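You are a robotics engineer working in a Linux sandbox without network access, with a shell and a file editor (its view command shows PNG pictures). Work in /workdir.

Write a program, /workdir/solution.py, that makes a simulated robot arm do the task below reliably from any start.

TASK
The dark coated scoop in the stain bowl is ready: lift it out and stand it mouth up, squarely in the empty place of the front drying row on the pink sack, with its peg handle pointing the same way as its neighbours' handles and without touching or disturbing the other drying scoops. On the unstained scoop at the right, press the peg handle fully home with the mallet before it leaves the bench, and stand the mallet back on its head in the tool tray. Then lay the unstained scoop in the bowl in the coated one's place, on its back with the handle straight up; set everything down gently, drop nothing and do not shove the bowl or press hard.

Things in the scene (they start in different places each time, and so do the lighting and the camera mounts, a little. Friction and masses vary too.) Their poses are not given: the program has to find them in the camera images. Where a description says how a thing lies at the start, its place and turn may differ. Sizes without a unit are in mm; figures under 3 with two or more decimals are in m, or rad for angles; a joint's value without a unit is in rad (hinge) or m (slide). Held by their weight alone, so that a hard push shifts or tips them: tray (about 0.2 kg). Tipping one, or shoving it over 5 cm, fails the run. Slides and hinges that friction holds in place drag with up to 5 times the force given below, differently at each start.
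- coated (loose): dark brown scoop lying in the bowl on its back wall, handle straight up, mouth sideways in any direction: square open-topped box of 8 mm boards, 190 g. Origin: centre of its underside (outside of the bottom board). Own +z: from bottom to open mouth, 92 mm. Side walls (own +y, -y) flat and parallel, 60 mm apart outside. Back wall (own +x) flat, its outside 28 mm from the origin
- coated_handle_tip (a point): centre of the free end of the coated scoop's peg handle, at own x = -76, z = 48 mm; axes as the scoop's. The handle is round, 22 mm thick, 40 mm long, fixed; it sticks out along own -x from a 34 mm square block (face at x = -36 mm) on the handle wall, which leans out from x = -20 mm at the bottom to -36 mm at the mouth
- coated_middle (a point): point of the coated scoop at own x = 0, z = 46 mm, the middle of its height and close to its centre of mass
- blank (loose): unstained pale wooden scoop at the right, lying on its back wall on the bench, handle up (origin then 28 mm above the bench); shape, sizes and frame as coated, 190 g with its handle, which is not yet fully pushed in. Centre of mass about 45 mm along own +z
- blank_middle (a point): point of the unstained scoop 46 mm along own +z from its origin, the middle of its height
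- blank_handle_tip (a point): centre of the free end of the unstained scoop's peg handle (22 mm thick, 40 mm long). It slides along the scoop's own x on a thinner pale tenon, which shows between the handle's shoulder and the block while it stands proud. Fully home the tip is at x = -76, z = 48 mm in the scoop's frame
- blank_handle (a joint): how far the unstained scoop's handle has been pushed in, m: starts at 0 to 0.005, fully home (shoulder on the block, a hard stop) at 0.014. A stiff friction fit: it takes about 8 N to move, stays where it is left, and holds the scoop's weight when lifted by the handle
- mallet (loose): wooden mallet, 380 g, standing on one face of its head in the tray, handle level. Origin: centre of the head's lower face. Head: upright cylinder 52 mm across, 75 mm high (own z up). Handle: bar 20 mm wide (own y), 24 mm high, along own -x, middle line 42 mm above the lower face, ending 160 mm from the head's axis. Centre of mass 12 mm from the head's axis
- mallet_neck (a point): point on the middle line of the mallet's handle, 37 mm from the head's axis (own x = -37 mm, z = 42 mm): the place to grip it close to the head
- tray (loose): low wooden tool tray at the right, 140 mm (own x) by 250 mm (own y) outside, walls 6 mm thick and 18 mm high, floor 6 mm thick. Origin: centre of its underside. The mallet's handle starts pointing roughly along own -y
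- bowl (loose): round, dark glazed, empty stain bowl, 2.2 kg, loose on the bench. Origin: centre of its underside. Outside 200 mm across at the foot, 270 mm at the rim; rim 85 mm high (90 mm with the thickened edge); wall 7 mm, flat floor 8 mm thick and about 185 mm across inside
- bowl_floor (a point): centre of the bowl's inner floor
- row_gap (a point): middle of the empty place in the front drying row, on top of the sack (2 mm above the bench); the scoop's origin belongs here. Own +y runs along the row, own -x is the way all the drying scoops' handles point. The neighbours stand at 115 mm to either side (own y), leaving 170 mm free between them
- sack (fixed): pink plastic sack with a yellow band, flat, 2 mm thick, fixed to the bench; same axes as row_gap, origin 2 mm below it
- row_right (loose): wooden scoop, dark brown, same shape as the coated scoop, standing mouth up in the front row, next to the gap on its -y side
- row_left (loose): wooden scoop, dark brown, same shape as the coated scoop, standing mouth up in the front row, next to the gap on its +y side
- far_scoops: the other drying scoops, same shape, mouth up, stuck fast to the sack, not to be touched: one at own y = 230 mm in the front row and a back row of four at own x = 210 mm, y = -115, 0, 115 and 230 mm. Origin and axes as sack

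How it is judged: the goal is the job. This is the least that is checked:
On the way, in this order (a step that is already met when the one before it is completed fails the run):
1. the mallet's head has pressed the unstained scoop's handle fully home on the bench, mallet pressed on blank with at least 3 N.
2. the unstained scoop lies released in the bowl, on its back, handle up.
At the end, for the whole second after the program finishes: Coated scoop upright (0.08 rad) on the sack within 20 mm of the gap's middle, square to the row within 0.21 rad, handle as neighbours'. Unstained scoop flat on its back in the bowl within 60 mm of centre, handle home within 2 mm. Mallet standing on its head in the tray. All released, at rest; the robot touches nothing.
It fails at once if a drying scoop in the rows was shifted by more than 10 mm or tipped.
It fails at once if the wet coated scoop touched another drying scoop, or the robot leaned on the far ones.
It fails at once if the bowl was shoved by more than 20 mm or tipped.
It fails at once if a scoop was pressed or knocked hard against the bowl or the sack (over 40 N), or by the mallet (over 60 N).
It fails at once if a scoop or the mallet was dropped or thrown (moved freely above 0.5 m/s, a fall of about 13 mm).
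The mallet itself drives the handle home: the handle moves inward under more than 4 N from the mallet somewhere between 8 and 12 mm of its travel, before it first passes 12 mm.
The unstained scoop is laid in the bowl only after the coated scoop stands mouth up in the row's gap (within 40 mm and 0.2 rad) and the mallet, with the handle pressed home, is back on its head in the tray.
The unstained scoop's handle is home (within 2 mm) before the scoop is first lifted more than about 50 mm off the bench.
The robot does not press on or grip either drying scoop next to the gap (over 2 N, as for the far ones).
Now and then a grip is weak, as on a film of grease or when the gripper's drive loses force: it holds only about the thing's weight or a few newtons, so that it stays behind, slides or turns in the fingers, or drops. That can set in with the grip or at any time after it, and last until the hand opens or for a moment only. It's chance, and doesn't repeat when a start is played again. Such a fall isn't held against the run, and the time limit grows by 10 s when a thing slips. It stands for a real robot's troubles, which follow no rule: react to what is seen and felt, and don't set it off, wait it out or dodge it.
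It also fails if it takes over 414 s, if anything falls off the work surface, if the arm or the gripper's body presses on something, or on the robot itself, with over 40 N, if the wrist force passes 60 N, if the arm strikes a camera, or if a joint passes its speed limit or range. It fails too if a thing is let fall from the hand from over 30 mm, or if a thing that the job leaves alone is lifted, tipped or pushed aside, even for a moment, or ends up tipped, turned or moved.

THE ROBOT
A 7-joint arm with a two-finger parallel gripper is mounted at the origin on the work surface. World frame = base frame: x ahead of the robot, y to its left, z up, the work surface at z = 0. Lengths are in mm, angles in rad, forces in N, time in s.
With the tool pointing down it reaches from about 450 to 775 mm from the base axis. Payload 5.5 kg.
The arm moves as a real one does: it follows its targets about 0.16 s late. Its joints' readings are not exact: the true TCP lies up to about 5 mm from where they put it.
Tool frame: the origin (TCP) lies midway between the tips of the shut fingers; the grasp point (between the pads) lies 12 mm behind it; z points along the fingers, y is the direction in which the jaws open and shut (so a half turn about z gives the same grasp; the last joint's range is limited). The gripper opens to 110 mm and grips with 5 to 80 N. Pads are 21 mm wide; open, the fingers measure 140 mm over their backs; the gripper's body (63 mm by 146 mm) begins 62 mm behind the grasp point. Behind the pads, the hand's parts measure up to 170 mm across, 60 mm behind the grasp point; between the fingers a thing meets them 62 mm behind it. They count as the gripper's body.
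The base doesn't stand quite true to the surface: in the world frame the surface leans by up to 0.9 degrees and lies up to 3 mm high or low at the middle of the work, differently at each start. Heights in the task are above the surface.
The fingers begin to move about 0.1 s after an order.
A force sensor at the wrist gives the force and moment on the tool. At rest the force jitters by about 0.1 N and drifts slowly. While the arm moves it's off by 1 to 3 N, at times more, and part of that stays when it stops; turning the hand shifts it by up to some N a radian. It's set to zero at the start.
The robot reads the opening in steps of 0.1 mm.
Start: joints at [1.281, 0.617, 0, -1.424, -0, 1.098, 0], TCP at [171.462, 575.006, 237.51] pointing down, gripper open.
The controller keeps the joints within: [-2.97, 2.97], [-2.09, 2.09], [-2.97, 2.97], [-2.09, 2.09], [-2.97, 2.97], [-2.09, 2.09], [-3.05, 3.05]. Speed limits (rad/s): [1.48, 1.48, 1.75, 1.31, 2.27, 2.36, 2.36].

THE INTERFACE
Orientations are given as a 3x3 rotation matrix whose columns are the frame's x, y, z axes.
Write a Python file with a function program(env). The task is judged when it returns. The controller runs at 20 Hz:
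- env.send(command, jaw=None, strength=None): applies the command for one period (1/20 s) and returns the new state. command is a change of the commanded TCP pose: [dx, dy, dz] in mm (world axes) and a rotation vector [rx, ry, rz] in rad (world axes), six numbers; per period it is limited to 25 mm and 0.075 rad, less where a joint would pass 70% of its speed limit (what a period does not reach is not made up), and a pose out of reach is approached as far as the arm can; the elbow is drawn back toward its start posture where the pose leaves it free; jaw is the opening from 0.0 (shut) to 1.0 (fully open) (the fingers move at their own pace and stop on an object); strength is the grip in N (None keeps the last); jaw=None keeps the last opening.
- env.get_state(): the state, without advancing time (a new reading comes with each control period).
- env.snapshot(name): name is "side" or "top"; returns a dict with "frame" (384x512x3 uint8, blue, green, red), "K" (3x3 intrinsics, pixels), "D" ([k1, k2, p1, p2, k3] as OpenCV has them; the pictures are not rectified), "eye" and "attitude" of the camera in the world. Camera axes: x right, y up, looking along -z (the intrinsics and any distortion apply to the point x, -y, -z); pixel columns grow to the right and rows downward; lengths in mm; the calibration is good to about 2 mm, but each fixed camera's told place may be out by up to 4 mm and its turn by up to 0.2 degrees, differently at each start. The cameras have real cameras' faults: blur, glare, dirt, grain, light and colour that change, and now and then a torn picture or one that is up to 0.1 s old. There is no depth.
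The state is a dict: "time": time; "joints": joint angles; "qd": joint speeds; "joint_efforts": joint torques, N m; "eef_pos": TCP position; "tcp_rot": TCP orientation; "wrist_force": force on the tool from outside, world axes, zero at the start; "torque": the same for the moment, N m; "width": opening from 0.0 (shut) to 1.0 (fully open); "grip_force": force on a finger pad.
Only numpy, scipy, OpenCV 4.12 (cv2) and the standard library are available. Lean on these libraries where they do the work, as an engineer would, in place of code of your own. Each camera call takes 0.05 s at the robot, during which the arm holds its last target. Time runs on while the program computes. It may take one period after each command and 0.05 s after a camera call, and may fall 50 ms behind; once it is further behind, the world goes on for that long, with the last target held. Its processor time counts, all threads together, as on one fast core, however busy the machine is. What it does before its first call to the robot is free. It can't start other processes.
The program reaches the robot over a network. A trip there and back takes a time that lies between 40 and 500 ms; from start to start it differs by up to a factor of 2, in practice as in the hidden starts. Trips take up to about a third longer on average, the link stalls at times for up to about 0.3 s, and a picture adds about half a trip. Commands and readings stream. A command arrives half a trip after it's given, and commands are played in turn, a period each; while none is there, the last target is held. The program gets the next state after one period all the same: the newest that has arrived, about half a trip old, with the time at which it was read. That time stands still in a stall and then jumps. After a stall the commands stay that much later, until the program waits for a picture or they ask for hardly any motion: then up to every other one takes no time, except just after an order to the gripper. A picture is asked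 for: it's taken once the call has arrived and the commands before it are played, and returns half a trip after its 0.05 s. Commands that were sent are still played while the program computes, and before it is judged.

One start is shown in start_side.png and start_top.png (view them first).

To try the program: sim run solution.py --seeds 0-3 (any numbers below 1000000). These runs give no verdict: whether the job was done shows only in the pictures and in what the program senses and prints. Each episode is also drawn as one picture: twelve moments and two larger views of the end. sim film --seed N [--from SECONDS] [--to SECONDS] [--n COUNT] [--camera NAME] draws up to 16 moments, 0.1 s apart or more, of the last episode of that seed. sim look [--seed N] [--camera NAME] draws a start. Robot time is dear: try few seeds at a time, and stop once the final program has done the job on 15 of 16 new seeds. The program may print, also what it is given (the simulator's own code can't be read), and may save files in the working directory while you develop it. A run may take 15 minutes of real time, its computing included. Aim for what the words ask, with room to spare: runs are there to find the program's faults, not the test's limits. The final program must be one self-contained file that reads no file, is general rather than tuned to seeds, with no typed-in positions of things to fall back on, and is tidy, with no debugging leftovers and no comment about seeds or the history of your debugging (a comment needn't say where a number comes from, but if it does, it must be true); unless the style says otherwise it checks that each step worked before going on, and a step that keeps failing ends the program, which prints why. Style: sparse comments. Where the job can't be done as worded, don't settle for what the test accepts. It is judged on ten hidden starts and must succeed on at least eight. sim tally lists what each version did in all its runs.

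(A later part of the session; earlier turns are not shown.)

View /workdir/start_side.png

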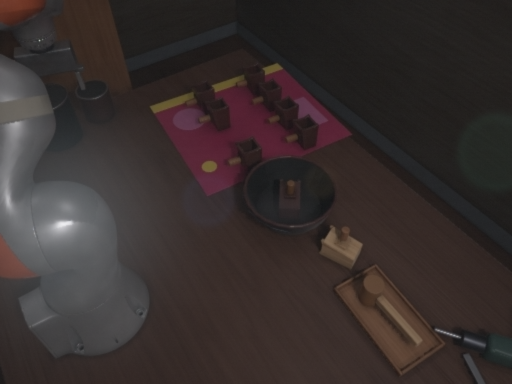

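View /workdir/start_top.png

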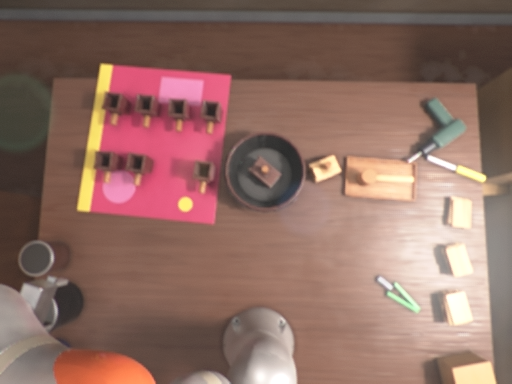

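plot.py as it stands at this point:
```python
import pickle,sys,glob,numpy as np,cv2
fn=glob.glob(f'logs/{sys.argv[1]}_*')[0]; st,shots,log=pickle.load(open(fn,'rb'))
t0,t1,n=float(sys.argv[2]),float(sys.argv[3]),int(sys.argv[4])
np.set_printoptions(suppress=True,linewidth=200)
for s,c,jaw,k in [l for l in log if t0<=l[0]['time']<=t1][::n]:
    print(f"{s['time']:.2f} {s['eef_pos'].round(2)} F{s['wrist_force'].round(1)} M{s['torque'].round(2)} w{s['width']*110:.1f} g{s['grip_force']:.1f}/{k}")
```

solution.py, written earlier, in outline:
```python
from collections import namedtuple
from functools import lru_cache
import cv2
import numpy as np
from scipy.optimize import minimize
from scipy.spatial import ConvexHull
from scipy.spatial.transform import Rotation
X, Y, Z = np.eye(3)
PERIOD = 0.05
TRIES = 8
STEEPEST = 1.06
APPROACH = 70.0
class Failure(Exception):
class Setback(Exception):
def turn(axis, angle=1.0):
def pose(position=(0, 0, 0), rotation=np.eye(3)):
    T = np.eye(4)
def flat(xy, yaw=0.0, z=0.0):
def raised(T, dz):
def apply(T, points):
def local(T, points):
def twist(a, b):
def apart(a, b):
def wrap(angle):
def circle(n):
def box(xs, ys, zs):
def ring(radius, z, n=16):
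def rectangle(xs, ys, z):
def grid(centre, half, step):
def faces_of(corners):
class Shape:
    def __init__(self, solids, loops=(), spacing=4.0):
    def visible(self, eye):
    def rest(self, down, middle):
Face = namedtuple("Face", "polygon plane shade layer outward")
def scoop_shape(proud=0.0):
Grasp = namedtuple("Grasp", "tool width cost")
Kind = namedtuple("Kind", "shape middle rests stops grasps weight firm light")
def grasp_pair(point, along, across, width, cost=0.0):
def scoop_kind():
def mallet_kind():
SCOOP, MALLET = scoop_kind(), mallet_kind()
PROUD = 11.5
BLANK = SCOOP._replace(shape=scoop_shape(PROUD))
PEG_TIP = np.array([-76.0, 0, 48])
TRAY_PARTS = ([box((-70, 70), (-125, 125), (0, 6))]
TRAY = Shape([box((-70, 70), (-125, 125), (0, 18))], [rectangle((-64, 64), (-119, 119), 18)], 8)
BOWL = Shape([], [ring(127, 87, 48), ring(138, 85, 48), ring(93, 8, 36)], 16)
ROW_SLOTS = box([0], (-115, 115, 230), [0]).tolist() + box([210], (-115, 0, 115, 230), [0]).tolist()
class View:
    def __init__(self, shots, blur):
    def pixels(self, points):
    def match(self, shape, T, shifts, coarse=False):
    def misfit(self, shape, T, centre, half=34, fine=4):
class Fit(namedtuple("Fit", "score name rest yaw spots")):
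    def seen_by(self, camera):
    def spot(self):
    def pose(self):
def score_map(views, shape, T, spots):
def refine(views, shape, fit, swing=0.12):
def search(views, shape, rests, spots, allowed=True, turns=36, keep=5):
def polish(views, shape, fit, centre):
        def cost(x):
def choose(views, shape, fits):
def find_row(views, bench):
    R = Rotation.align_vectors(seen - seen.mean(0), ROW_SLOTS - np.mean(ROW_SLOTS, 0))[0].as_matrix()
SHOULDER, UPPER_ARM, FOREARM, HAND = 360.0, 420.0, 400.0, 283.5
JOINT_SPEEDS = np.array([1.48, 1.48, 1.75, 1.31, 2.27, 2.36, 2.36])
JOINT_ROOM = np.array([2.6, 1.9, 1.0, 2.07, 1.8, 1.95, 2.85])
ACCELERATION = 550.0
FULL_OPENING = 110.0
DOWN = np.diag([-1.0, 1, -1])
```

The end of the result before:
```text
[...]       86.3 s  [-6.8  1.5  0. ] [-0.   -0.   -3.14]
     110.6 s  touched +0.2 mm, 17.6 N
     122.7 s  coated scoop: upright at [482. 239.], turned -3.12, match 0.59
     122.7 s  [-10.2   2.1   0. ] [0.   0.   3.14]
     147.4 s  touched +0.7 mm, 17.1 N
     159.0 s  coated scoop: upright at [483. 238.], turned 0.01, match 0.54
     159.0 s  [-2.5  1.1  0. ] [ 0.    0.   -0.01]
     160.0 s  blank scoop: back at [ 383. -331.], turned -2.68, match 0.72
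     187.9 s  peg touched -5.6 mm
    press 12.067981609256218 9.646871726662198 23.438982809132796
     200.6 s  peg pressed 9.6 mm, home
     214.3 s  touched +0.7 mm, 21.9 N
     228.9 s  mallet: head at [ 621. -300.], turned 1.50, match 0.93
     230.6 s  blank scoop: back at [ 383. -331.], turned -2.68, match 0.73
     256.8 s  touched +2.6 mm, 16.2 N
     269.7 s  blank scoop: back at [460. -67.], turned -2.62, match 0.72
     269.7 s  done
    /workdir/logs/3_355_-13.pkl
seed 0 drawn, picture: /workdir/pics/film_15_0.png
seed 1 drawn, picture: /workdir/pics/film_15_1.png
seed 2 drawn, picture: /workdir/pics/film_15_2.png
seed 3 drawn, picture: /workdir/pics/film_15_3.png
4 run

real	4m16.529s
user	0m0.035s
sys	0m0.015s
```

```bash
cd /workdir; python3 plot.py 1 17.5 31 4; sim film --seed 1 --from 19 --to 30.2 --n 12 --camera top; python3 - <<'E'
import pickle,glob,cv2,numpy as np
import solution as S
rows=[]
for k,p in ((4,(559,333,50)),(3,(489,237,50))):
    st,shots,log=pickle.load(open(glob.glob(f'logs/{k}_*')[0],'rb'))
    G=[shots[i:i+6] for i in range(8,len(shots),6)]
    G=G[2:7] if k==4 else G[1:6]
    for c in (0,1):
        r=[]
        for g in G:
            v=S.View(g[3*c:3*c+3],1); u=v.pixels(np.array(p)).astype(int)
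            r.append(cv2.resize(np.clip(v.image[u[1]-40:u[1]+40,u[0]-40:u[0]+40]*110,0,255).astype(np.uint8),None,fx=4,fy=4,interpolation=2))
        rows.append(np.hstack(r))
cv2.imwrite('z.png',np.vstack(rows))
E
```

View /workdir/z.png

```text
17.50 [619.13 -38.69 101.39] F[ 0.  -0.5 -0.6] M[-0.88  0.15  0.01] w92.0 g0.0/None
17.68 [619.52 -37.05  99.19] F[-0.1 -0.6 -0.5] M[-0.87  0.15  0.01] w92.0 g0.0/None
17.93 [620.8  -30.92  91.  ] F[ 0.2 -0.4 -0.6] M[-0.88  0.14  0.02] w92.0 g0.0/None
18.08 [621.9  -25.4   83.64] F[ 0.4 -0.4 -0.7] M[-0.86  0.15  0.01] w92.0 g0.0/None
18.29 [623.43 -17.2   72.77] F[ 0.3 -0.4 -1. ] M[-0.88  0.15  0.02] w92.0 g0.0/None
18.53 [625.03  -7.86  60.45] F[-0.1 -0.3 -0.3] M[-0.88  0.14  0.01] w92.0 g0.0/None
18.65 [625.65  -3.95  55.32] F[ 0.2 -0.3 -1. ] M[-0.88  0.15  0.01] w92.0 g0.0/30
18.91 [626.53   1.9   47.63] F[ 0.3 -0.5 -1. ] M[-0.88  0.16  0.  ] w92.0 g0.0/30
19.08 [626.71   2.96  46.18] F[ 0.2 -0.6 -0.8] M[-0.88  0.14  0.02] w92.0 g0.0/30
19.28 [626.75   3.12  46.02] F[ 0.1 -0.6 -0.8] M[-0.89  0.15  0.02] w92.0 g0.0/30
19.49 [626.74   3.12  46.  ] F[ 0.3 -0.6 -0.6] M[-0.89  0.16  0.02] w84.4 g0.0/30
19.71 [626.75   3.13  46.01] F[ 0.1 -0.7 -0.7] M[-0.88  0.15  0.01] w74.7 g0.0/30
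19.93 [626.74   3.13  46.01] F[ 0.1 -0.6 -1. ] M[-0.9   0.16  0.02] w65.0 g0.0/30
20.11 [626.77   3.12  46.03] F[ 0.4 -0.8 -0.3] M[-0.86  0.15 -0.01] w59.6 g29.9/30
20.30 [626.75   3.14  46.03] F[ 0.1 -0.6 -0.5] M[-0.82  0.21  0.02] w59.6 g9.3/30
20.51 [626.75   3.14  46.02] F[ 0.2 -0.6 -0.4] M[-0.82  0.22  0.03] w59.6 g8.6/30
20.73 [626.74   3.14  46.02] F[ 0.  -0.7 -0.5] M[-0.83  0.21  0.01] w59.6 g8.6/30
20.86 [626.74   3.14  46.02] F[ 0.1 -0.8 -0.6] M[-0.82  0.22  0.02] w59.6 g8.6/30
21.07 [626.74   3.14  46.02] F[ 0.  -0.6 -0.5] M[-0.81  0.21  0.02] w59.6 g8.6/30
21.32 [626.74   3.15  46.01] F[ 0.1 -0.6 -0.6] M[-0.83  0.22  0.02] w59.6 g8.6/30
21.52 [626.7    3.13  47.14] F[ 0.1 -0.4 -1.8] M[-0.96  0.2   0.01] w59.6 g8.6/30
21.73 [626.74   3.12  51.82] F[ 0.3 -0.6 -1.2] M[-0.94  0.15 -0.02] w59.6 g8.6/30
21.93 [626.77   3.11  56.53] F[ 0.2 -0.5 -1.6] M[-0.95  0.14 -0.03] w59.6 g8.6/30
22.12 [626.77   3.1   57.88] F[ 0.4 -0.4 -1.8] M[-0.96  0.14 -0.03] w59.6 g8.6/30
22.31 [626.75   3.11  57.97] F[ 0.5 -0.3 -1.9] M[-0.95  0.14 -0.03] w59.6 g8.6/30
22.48 [626.76   3.12  57.99] F[ 0.5 -0.2 -1.8] M[-0.94  0.14 -0.03] w59.6 g8.6/30
22.71 [626.75   3.12  57.98] F[ 0.5 -0.2 -1.8] M[-0.94  0.13 -0.03] w59.6 g8.6/30
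22.93 [626.74   3.12  58.11] F[ 0.6 -0.4 -2.1] M[-0.97  0.14 -0.03] w59.6 g8.6/30
23.12 [626.69   3.13  64.41] F[-0.5 -0.3 -1.9] M[-0.92  0.23  0.06] w59.2 g8.6/30
23.32 [626.66   3.09  75.73] F[-0.3 -0.4 -3.5] M[-1.17  0.22  0.03] w44.8 g31.5/30
23.38 [626.68   3.1   80.82] F[-0.1 -0.6 -3.2] M[-1.17  0.22  0.03] w44.7 g31.6/30
23.72 [626.79   3.07 107.32] F[-0.2 -0.6 -2.3] M[-1.11  0.22  0.02] w44.6 g31.6/30
23.90 [626.75   3.06 110.27] F[ 0.2 -0.4 -2.9] M[-1.15  0.21  0.02] w44.6 g31.6/30
24.12 [626.72   3.06 110.53] F[ 0.2 -0.4 -3.1] M[-1.15  0.22  0.01] w44.6 g31.6/7
24.33 [626.72   3.06 110.54] F[ 0.1 -0.3 -3.2] M[-1.14  0.2   0.01] w44.6 g31.6/7
24.50 [626.72   3.06 110.54] F[ 0.2 -0.2 -3.3] M[-1.14  0.22  0.03] w46.1 g7.1/7
24.72 [626.72   3.06 110.54] F[ 0.2 -0.1 -3.2] M[-1.12  0.22  0.01] w46.1 g7.0/7
24.90 [626.72   3.05 110.54] F[ 0.1 -0.2 -3.4] M[-1.13  0.22  0.01] w46.1 g7.0/7
25.07 [626.75   3.05 110.22] F[ 0.3 -0.3 -3. ] M[-1.12  0.22  0.01] w46.1 g7.0/7
25.21 [626.72   3.05 109.22] F[ 0.2 -0.3 -2.8] M[-1.14  0.22  0.01] w46.1 g7.0/7
25.45 [626.72   3.05 107.07] F[ 0.2 -0.4 -3. ] M[-1.14  0.21  0.01] w46.1 g7.0/7
25.68 [626.72   3.06 104.98] F[ 0.3 -0.3 -3. ] M[-1.14  0.22  0.02] w46.1 g7.0/7
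25.82 [626.72   3.06 103.78] F[ 0.1 -0.2 -2.9] M[-1.14  0.22  0.02] w46.1 g7.0/7
26.02 [626.72   3.06 101.98] F[ 0.2 -0.4 -2.9] M[-1.14  0.22  0.02] w46.1 g7.0/7
26.31 [626.72   3.06  99.35] F[ 0.4 -0.4 -3.1] M[-1.14  0.21  0.01] w46.1 g7.0/7
26.52 [626.71   3.06  97.4 ] F[ 0.1 -0.4 -3. ] M[-1.14  0.21  0.02] w46.1 g7.0/7
26.72 [626.72   3.06  95.68] F[ 0.  -0.3 -2.9] M[-1.14  0.22  0.02] w46.1 g7.0/7
26.80 [626.71   3.06  94.92] F[-0.1 -0.6 -2.7] M[-1.14  0.23  0.02] w46.1 g7.0/7
27.07 [626.72   3.06  92.5 ] F[ 0.2 -0.2 -2.9] M[-1.14  0.22  0.01] w46.1 g7.0/7
27.28 [626.72   3.06  90.65] F[-0.  -0.5 -3.1] M[-1.14  0.23  0.03] w46.1 g7.0/7
27.51 [626.72   3.05  88.62] F[ 0.2 -0.5 -2.8] M[-1.15  0.22  0.02] w46.1 g7.0/7
27.69 [626.71   3.05  86.97] F[ 0.1 -0.4 -2.7] M[-1.13  0.22  0.02] w46.1 g7.0/7
27.89 [626.72   3.05  85.18] F[ 0.2 -0.2 -2.9] M[-1.14  0.22  0.01] w46.1 g7.0/7
28.13 [626.71   3.05  83.  ] F[ 0.4 -0.3 -2.8] M[-1.14  0.21  0.02] w46.1 g7.0/7
28.27 [626.72   3.06  81.8 ] F[ 0.2 -0.5 -2.9] M[-1.14  0.21  0.03] w46.1 g7.0/7
28.52 [626.72   3.06  79.48] F[ 0.2 -0.4 -2.7] M[-1.14  0.21  0.01] w46.1 g7.0/7
28.66 [626.71   3.06  78.27] F[ 0.2 -0.4 -3. ] M[-1.13  0.23  0.02] w46.1 g7.0/7
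28.91 [626.74   3.06  76.05] F[ 0.2 -0.5 -2.2] M[-1.06  0.18  0.02] w46.1 g7.0/7
29.13 [626.75   3.05  74.05] F[ 0.3 -0.4 -1.8] M[-1.02  0.14  0.01] w46.1 g7.0/7
29.30 [626.75   3.05  72.55] F[-0.1 -0.5 -1.7] M[-1.01  0.15  0.  ] w46.1 g7.0/7
29.52 [626.76   3.05  70.53] F[ 0.1 -0.5 -1.6] M[-1.02  0.15  0.  ] w46.1 g7.0/7
29.70 [626.76   3.05  68.95] F[ 0.2 -0.6 -1.8] M[-1.02  0.16  0.01] w46.1 g7.0/7
29.92 [626.95   3.28  67.67] F[-5.2 -2.8 22.6] M[1.29 0.02 0.51] w46.1 g15.4/7
picture: /workdir/pics/part_2_1.png
```

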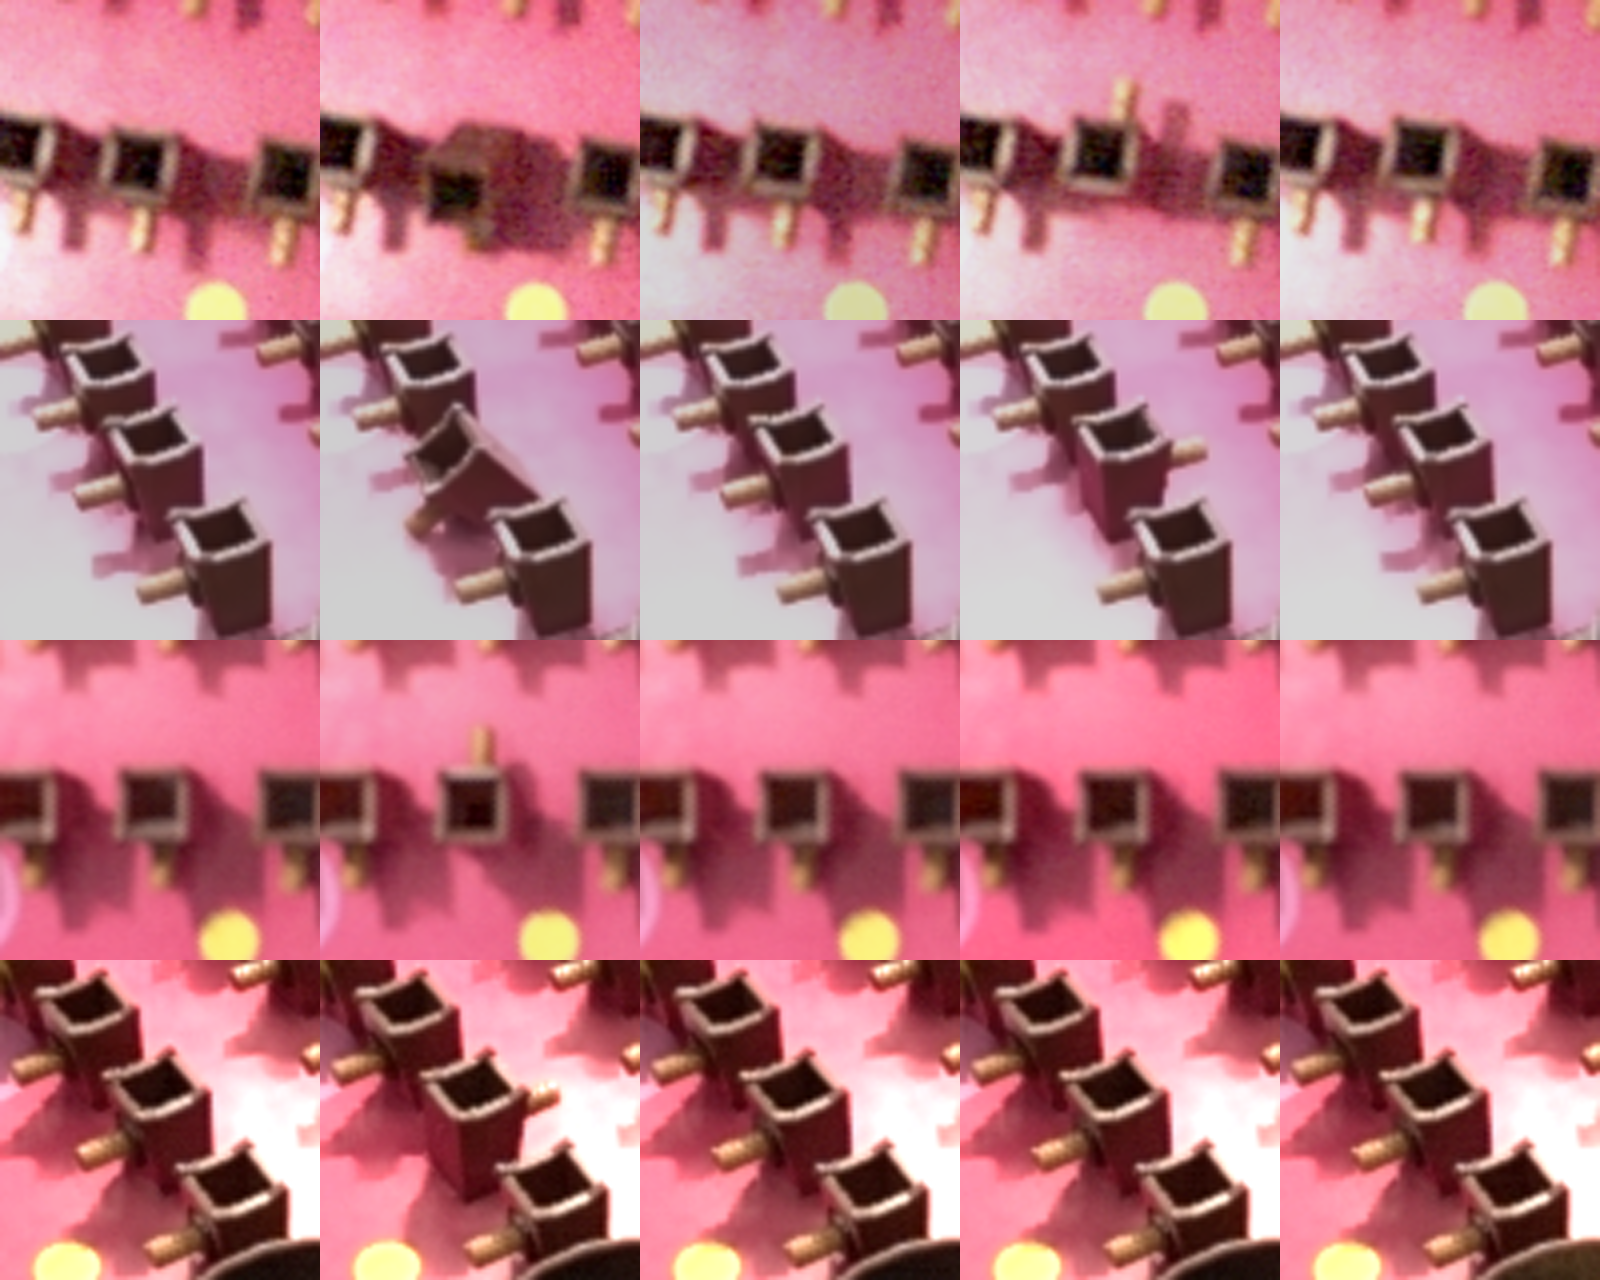

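```bash
cd /workdir; cat > grips.py <<'E'
import pickle,sys,glob,numpy as np
for k in sys.argv[1:]:
    st,shots,log=pickle.load(open(glob.glob(f'logs/{k}_*')[0],'rb'))
    print('log',k)
    i=1
    while i<len(log):
        if log[i][2]==0 and log[i-1][2]>0:
            j=i
            while j<len(log) and log[j][2]==0: j+=1
            seg=log[i+18:j]
            if seg:
                s=seg[0][0]; ev=[]; last=None
                for l in seg:
                    key=(round(l[0]['grip_force']/3),round(l[0]['width']*110))
                    if key!=last: ev.append(f"{l[0]['time']:.1f}:{l[0]['grip_force']:.0f}/{l[3]},w{l[0]['width']*110:.1f}")
                    last=key
                print(f"  tilt {np.degrees(np.arccos(-s['tcp_rot'][2,2])):.0f} dF {s['wrist_force'][2]-np.median([l[0]['wrist_force'][2] for l in seg[45:60]] or [0]):.1f}",*ev[:9])
            i=j
        i+=1
E
python3 grips.py 0 1 2 3 4; python3 plot.py 2 18 35 8
```

View /workdir/pics/part_2_1.png

```text
log 0
  tilt 38 dF 1.4 19.7:17/30,w59.6 22.1:17/30,w59.5 22.4:30/30,w57.8 27.8:9/9,w58.7
  tilt 18 dF 2.9 53.9:30/30,w59.6 63.2:9/9,w59.8
  tilt 0 dF 4.4 94.3:50/50,w51.2 99.9:14/14,w51.5 107.6:80/80,w50.9 128.8:14/14,w51.3
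  tilt 0 dF 3.0 163.7:30/30,w21.3 169.8:9/9,w21.7
log 1
  tilt 38 dF 1.7 20.4:9/30,w59.6 23.1:9/30,w59.5 23.2:32/30,w45.7 23.3:32/30,w45.1 24.4:8/7,w45.2 24.4:7/7,w45.8 29.8:9/7,w46.1 29.9:12/7,w46.1 29.9:15/7,w46.1
log 2
  tilt 38 dF 2.1 20.1:30/30,w59.6 29.8:7/7,w59.8
  tilt 0 dF 1.9 57.5:30/30,w59.6 67.5:7/7,w59.8
  tilt 0 dF 4.1 98.6:50/50,w51.2 99.2:32/50,w51.3 99.2:30/50,w51.3 99.7:50/50,w51.2 104.9:10/10,w51.6 111.3:80/80,w50.9 140.2:10/10,w51.3 140.2:10/10,w51.6
  tilt 0 dF 2.7 173.7:30/30,w21.3 180.6:7/7,w21.6
log 3
  tilt 38 dF 3.0 19.9:30/30,w59.6 28.8:7/7,w59.8
  tilt 0 dF 2.6 59.1:30/30,w59.6 68.5:7/7,w59.8
  tilt 7 dF 2.4 94.8:30/30,w59.6 103.5:7/7,w59.6
  tilt 7 dF 2.7 131.8:30/30,w59.6 140.5:7/7,w59.6
  tilt 0 dF 4.3 172.4:50/50,w51.2 178.8:10/10,w51.6 188.4:80/80,w50.9 207.5:10/10,w51.6
  tilt 0 dF 2.7 242.6:30/30,w21.3 250.4:7/7,w21.7
log 4
  tilt 0 dF 2.4 20.8:30/30,w21.3 25.5:7/7,w21.7
  tilt 37 dF 2.4 57.9:30/30,w59.6 70.9:7/7,w59.9
  tilt 0 dF 0.1 102.2:5/30,w59.8
  tilt 0 dF 2.7 104.3:30/30,w59.6 114.7:7/7,w59.6
  tilt 0 dF 2.1 141.5:26/30,w85.9
  tilt 18 dF 3.2 165.5:30/30,w59.6 171.2:7/7,w59.6
  tilt 8 dF 2.7 199.3:30/30,w59.6 209.3:7/7,w59.8
  tilt 7 dF 2.5 237.1:30/30,w59.6 247.1:7/7,w59.8
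  tilt 15 dF 3.2 275.6:30/30,w59.6 284.6:7/7,w59.8
18.00 [553.41 -19.87  75.86] F[-0.3  0.   1.6] M[-0.83  0.28 -0.  ] w92.0 g0.0/None
18.38 [558.14  -6.19  57.05] F[ 0.1 -0.   2. ] M[-0.83  0.28 -0.  ] w92.0 g0.0/None
18.80 [560.68   1.7   46.35] F[-0.2 -0.   1.3] M[-0.83  0.28  0.  ] w92.0 g0.0/30
19.19 [560.79   1.95  46.  ] F[-0.  -0.4  1.5] M[-0.83  0.29 -0.  ] w87.2 g0.0/30
19.60 [560.8    1.94  46.  ] F[ 0.1 -0.4  1.6] M[-0.83  0.29 -0.  ] w69.0 g0.0/30
19.96 [560.77   1.97  45.99] F[-0.1 -0.2  1.4] M[-0.8   0.37  0.02] w59.6 g30.0/30
20.30 [560.76   1.98  45.99] F[-0.1 -0.1  1.1] M[-0.83  0.38  0.01] w59.6 g30.0/30
20.77 [560.76   1.97  45.98] F[-0.1 -0.2  0.7] M[-0.87  0.39  0.02] w59.6 g30.0/30
21.18 [560.76   1.96  45.97] F[-0.2 -0.2  0.6] M[-0.9   0.36  0.01] w59.6 g30.0/30
21.61 [560.75   1.91  51.82] F[-0.1 -0.1 -1. ] M[-1.1   0.39 -0.  ] w59.6 g30.0/30
22.01 [560.77   1.91  57.84] F[-0.1 -0.1 -0.5] M[-1.1   0.38  0.01] w59.6 g30.0/30
22.40 [560.75   1.91  57.93] F[-0.1 -0.1 -0.7] M[-1.09  0.38  0.01] w59.6 g30.0/30
22.80 [560.75   1.91  57.93] F[-0.  -0.1 -0.7] M[-1.09  0.38  0.  ] w59.6 g30.0/30
23.12 [560.7    1.93  65.59] F[-0.3 -0.  -1.4] M[-1.12  0.4  -0.  ] w59.6 g30.0/30
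23.52 [560.84   1.89 101.37] F[ 0.1  0.1 -0.6] M[-1.07  0.37  0.  ] w59.6 g30.0/30
23.98 [560.81   1.73 111.39] F[-0.1 -0.5 -1. ] M[-1.08  0.4   0.  ] w59.6 g30.0/30
24.39 [561.14   1.14 111.38] F[-0.3 -0.2 -0.9] M[-0.98  0.39  0.  ] w59.6 g30.0/30
24.81 [561.69   0.11 111.31] F[-0.6  0.1 -1.2] M[-0.82  0.41  0.01] w59.6 g30.0/30
25.13 [562.28  -1.02 111.2 ] F[-0.2 -0.1 -1.5] M[-0.62  0.43 -0.01] w59.6 g30.0/30
25.58 [563.26  -2.92 111.05] F[ 0.2 -0.1 -2.1] M[-0.29  0.44  0.01] w59.6 g30.0/30
25.97 [564.23  -4.7  110.96] F[-0.7 -0.  -1.8] M[ 0.02  0.45 -0.  ] w59.6 g30.0/30
26.41 [565.44  -6.81 110.94] F[-0.7 -0.3 -2.6] M[ 0.41  0.48 -0.  ] w59.6 g30.0/30
26.77 [566.46  -8.52 111.02] F[-0.9 -0.4 -3.1] M[ 0.7   0.47 -0.01] w59.6 g30.0/30
27.19 [567.61 -10.39 111.18] F[-1.3 -0.4 -3. ] M[ 1.02  0.48 -0.02] w59.6 g30.0/30
27.56 [568.47 -11.78 111.3 ] F[-1.1 -0.6 -3.8] M[ 1.23  0.48 -0.02] w59.6 g30.0/30
27.98 [569.22 -13.   111.38] F[-1.3 -1.1 -3.9] M[ 1.39  0.48 -0.04] w59.6 g30.0/30
28.37 [569.62 -13.68 111.41] F[-1.2 -1.  -3.8] M[ 1.48  0.46 -0.05] w59.6 g30.0/30
28.80 [569.8  -13.87 107.71] F[-1.1 -1.2 -3.2] M[ 1.48  0.46 -0.03] w59.6 g30.0/30
29.18 [569.69 -13.92  94.83] F[-1.3 -1.3 -4.2] M[ 1.5   0.47 -0.05] w59.6 g30.0/30
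29.49 [569.75 -13.9   94.29] F[-1.1 -1.1 -4. ] M[ 1.5   0.46 -0.05] w59.6 g30.0/7
29.94 [569.75 -13.89  94.28] F[-1.1 -1.1 -4.1] M[ 1.5   0.47 -0.04] w59.8 g7.0/7
30.38 [569.75 -13.9   94.19] F[-1.  -1.1 -3.9] M[ 1.48  0.46 -0.05] w59.6 g7.0/7
30.81 [569.75 -13.89  90.74] F[-1.2 -1.1 -3.7] M[ 1.5   0.46 -0.05] w59.6 g7.0/7
31.18 [569.75 -13.89  87.36] F[-1.1 -1.1 -3.8] M[ 1.51  0.45 -0.04] w59.6 g7.0/7
31.54 [569.75 -13.9   84.14] F[-1.1 -1.1 -3.7] M[ 1.5   0.46 -0.04] w59.6 g7.0/7
32.01 [569.75 -13.89  79.94] F[-1.2 -0.9 -3.8] M[ 1.49  0.44 -0.04] w59.6 g7.0/7
32.42 [569.75 -13.89  76.26] F[-1.2 -0.9 -3.8] M[ 1.5   0.45 -0.04] w59.6 g7.0/7
32.81 [569.74 -13.89  72.75] F[-1.2 -1.1 -3.7] M[ 1.48  0.46 -0.05] w59.6 g7.0/7
33.15 [569.74 -13.89  70.12] F[-0.9 -1.  -3.8] M[ 1.5   0.45 -0.03] w59.6 g7.0/7
33.58 [569.78 -13.96  67.79] F[-1.3 -0.3  0.4] M[ 0.81  0.35 -0.04] w59.6 g7.0/7
34.02 [569.9  -14.02  66.27] F[-0.8  1.1  8.7] M[-0.16  0.06  0.09] w59.8 g7.0/7
34.33 [569.95 -14.11  65.61] F[-1.6  1.  11.6] M[-0.56 -0.02 -0.05] w59.8 g7.0/7
34.79 [569.95 -14.11  65.57] F[-1.9  1.5 12.8] M[-0.67 -0.01 -0.11] w59.8 g7.0/7
```

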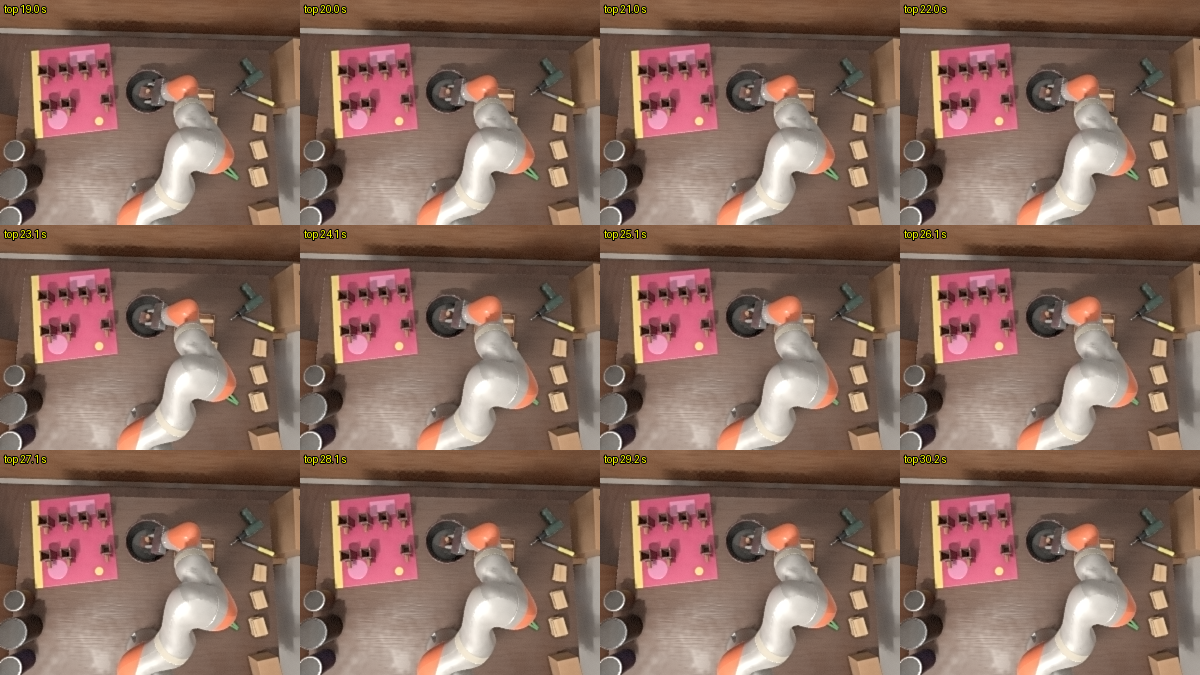

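```bash
cd /workdir; cat > riv.py <<'E'
import pickle,glob,sys,numpy as np
import solution as S
from multiprocessing import Pool
class Env:
    def __init__(s,st,shots): s.st,s.sh,s.i=st,shots,0
    def get_state(s): return s.st
    def snapshot(s,n): s.i+=1; assert s.sh[s.i-1]['name']==n; return s.sh[s.i-1]
def run(a):
    k,nears=a; out=[]
    st,shots,log=pickle.load(open(glob.glob(f'logs/{k}_*')[0],'rb'))
    j=S.Job(Env(st,shots)); j.note=lambda t:None
    oc=S.choose
    def ch(views,shape,fits,*r):
        if shape.faces:
            best=fits[0]; R=[f for f in fits if np.linalg.norm(f.spot-best.spot)<45][:5]+[S.refine(views,shape,best._replace(yaw=best.yaw+np.pi))]
            m=[S.polish(views,shape,f,best.spot+50*S.Z)[0] for f in R]
            out.append(f'{k} {best.spot[:2].round()} '+' | '.join(f'{f.name} {S.wrap(f.yaw):.1f} e{f.score:.2f} m{np.log(x/m[0]):+.2f}' for f,x in zip(R,m)))
        return oc(views,shape,fits,*r)
    S.choose=ch
    j.survey()
    for n in nears:
        j.look(); j.find('coated scoop',S.SCOOP,{'b':j.bowl,'g':j.gap}[n][:3,3],70,keep=8)
    S.choose=oc
    return out
if __name__=='__main__':
  for o in Pool(4).map(run,[(0,'bg'),(1,''),(2,'bg'),(3,'bggg'),(4,'bbgggggg')]): print(*o,sep='\n')
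E
OMP_NUM_THREADS=1 python3 riv.py
```

```text
0 [563.   8.] back -1.9 e0.65 m+0.00 | back 1.2 e0.63 m+0.15 | back 1.2 e0.40 m+0.15 | back 1.2 e0.63 m+0.15
0 [ 538. -191.] back -0.4 e0.78 m+0.00 | back 2.7 e0.54 m+0.15 | back -0.4 e0.47 m-0.00 | back 2.8 e0.33 m+0.16 | back -2.1 e0.29 m+0.61 | back 2.7 e0.54 m+0.15
0 [565.   8.] heel -1.3 e0.67 m+0.00 | lip 1.8 e0.53 m+0.26 | heel -1.4 e0.49 m-0.00 | lip 1.8 e0.44 m+0.26 | heel 1.7 e0.35 m+0.21 | heel 1.7 e0.35 m+0.22
0 [583. 336.] upright -0.2 e0.48 m+0.00 | upright -1.8 e0.39 m+0.08 | left -0.2 e0.34 m+0.30 | upright 1.4 e0.32 m+0.10 | heel -1.7 e0.32 m+0.23 | upright 3.0 e0.32 m+0.07
1 [630.   8.] back -1.8 e0.61 m+0.00 | back 1.4 e0.57 m+0.18 | back -1.7 e0.43 m+0.01 | back 1.4 e0.57 m+0.18
1 [ 463. -368.] back 1.4 e0.78 m+0.00 | back 1.4 e0.67 m-0.00 | back -1.8 e0.61 m+0.39 | back -1.8 e0.51 m+0.40 | back 2.9 e0.36 m+0.86 | back -1.8 e0.61 m+0.39
2 [563.   8.] back -1.9 e0.65 m+0.00 | back 1.2 e0.63 m+0.15 | back 1.2 e0.40 m+0.15 | back 1.2 e0.63 m+0.15
2 [ 538. -191.] back -0.4 e0.78 m+0.00 | back 2.7 e0.54 m+0.15 | back -0.4 e0.47 m-0.00 | back 2.8 e0.33 m+0.16 | back -2.1 e0.29 m+0.61 | back 2.7 e0.54 m+0.15
2 [572. -16.] upright -1.3 e0.64 m+0.00 | mouth 1.8 e0.53 m+0.33 | upright -2.9 e0.47 m+0.12 | mouth 0.3 e0.46 m+0.30 | upright 0.3 e0.41 m+0.16 | upright 1.8 e0.41 m+0.21
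2 [583. 337.] upright -0.2 e0.48 m+0.00 | upright -1.8 e0.39 m+0.07 | left -0.2 e0.34 m+0.29 | left -0.3 e0.33 m+0.26 | heel -1.7 e0.33 m+0.23 | upright 2.9 e0.31 m+0.07
3 [454. -71.] back -1.2 e0.75 m+0.00 | back 2.0 e0.66 m+0.09 | back -1.2 e0.27 m+0.07 | back 2.0 e0.66 m+0.09
3 [ 383. -331.] back -2.7 e0.72 m+0.00 | back 0.5 e0.61 m+0.36 | back 0.5 e0.54 m+0.36 | back -2.7 e0.42 m+0.43 | back -2.6 e0.34 m+0.01 | back 0.5 e0.61 m+0.36
3 [ 467. -102.] upright -1.3 e0.67 m+0.00 | mouth 1.8 e0.58 m+0.35 | upright -2.8 e0.48 m+0.11 | mouth 0.3 e0.45 m+0.29 | upright 0.3 e0.44 m+0.16 | upright 1.9 e0.42 m+0.25
3 [488. 239.] upright 0.0 e0.53 m+0.00 | upright -1.6 e0.41 m+0.01 | mouth 3.1 e0.37 m+0.14 | upright 1.6 e0.35 m+0.04 | upright -3.1 e0.35 m+0.00 | upright -3.1 e0.35 m+0.00
3 [483. 239.] upright -3.1 e0.59 m+0.00 | upright -1.6 e0.51 m+0.08 | mouth 0.0 e0.49 m+0.22 | upright 1.6 e0.46 m+0.10 | mouth 1.6 e0.45 m+0.22 | upright -0.0 e0.40 m+0.14
3 [485. 238.] upright 0.0 e0.54 m+0.00 | upright -1.6 e0.41 m+0.02 | upright -3.1 e0.34 m+0.01 | mouth 1.6 e0.34 m+0.17 | heel -0.1 e0.34 m+0.19 | upright -3.1 e0.34 m+0.01
4 [648.   6.] back 2.9 e0.61 m+0.00 | back -0.2 e0.54 m+0.09 | back -0.2 e0.41 m+0.09 | back -0.2 e0.54 m+0.09
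4 [ 484. -179.] back 0.2 e0.71 m+0.00 | back -2.9 e0.48 m+0.21 | back 0.2 e0.42 m+0.00 | back 0.2 e0.40 m+0.00 | back -2.9 e0.33 m+0.21 | back -2.9 e0.48 m+0.21
4 [671.   1.] back 2.6 e0.53 m+0.00 | left -2.2 e0.44 m+0.12 | back -0.6 e0.44 m+0.06 | left -2.2 e0.43 m+0.12 | right -2.1 e0.41 m+0.12 | back -0.6 e0.44 m+0.06
4 [656.  45.] upright 1.6 e0.52 m+0.00 | mouth -1.6 e0.43 m+0.14 | upright -1.6 e0.40 m+0.01 | upright -3.1 e0.38 m+0.01 | mouth -0.1 e0.32 m+0.16 | upright -1.6 e0.40 m+0.01
4 [554. 343.] upright -0.1 e0.44 m+0.00 | heel -1.9 e0.40 m+0.13 | upright -1.8 e0.40 m-0.01 | mouth 1.2 e0.37 m+0.14 | mouth -0.3 e0.32 m+0.13 | upright 2.9 e0.32 m-0.01
4 [551. 342.] heel -0.2 e0.41 m+0.00 | left -1.5 e0.28 m+0.09 | lip 3.0 e0.26 m+0.11 | heel 2.8 e0.24 m+0.08
4 [559. 342.] upright -0.1 e0.44 m+0.00 | upright -1.8 e0.38 m-0.00 | heel -1.9 e0.37 m+0.13 | mouth 1.2 e0.33 m+0.14 | upright 2.9 e0.31 m-0.01 | upright 2.9 e0.31 m-0.01
4 [561. 343.] upright 3.0 e0.52 m+0.00 | upright -1.7 e0.46 m+0.04 | mouth 1.3 e0.45 m+0.15 | heel -1.8 e0.43 m+0.17 | mouth -0.1 e0.38 m+0.17 | upright -0.2 e0.30 m+0.09
4 [563. 342.] upright -0.1 e0.43 m+0.00 | heel -1.9 e0.39 m+0.13 | upright -1.8 e0.39 m+0.00 | mouth 1.3 e0.33 m+0.14 | mouth -0.3 e0.32 m+0.13 | upright 2.9 e0.31 m-0.01
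4 [560. 342.] upright 3.0 e0.52 m+0.00 | upright -1.7 e0.47 m+0.03 | mouth 1.4 e0.45 m+0.15 | heel -1.8 e0.42 m+0.17 | mouth -0.1 e0.40 m+0.17 | upright -0.2 e0.31 m+0.08
```

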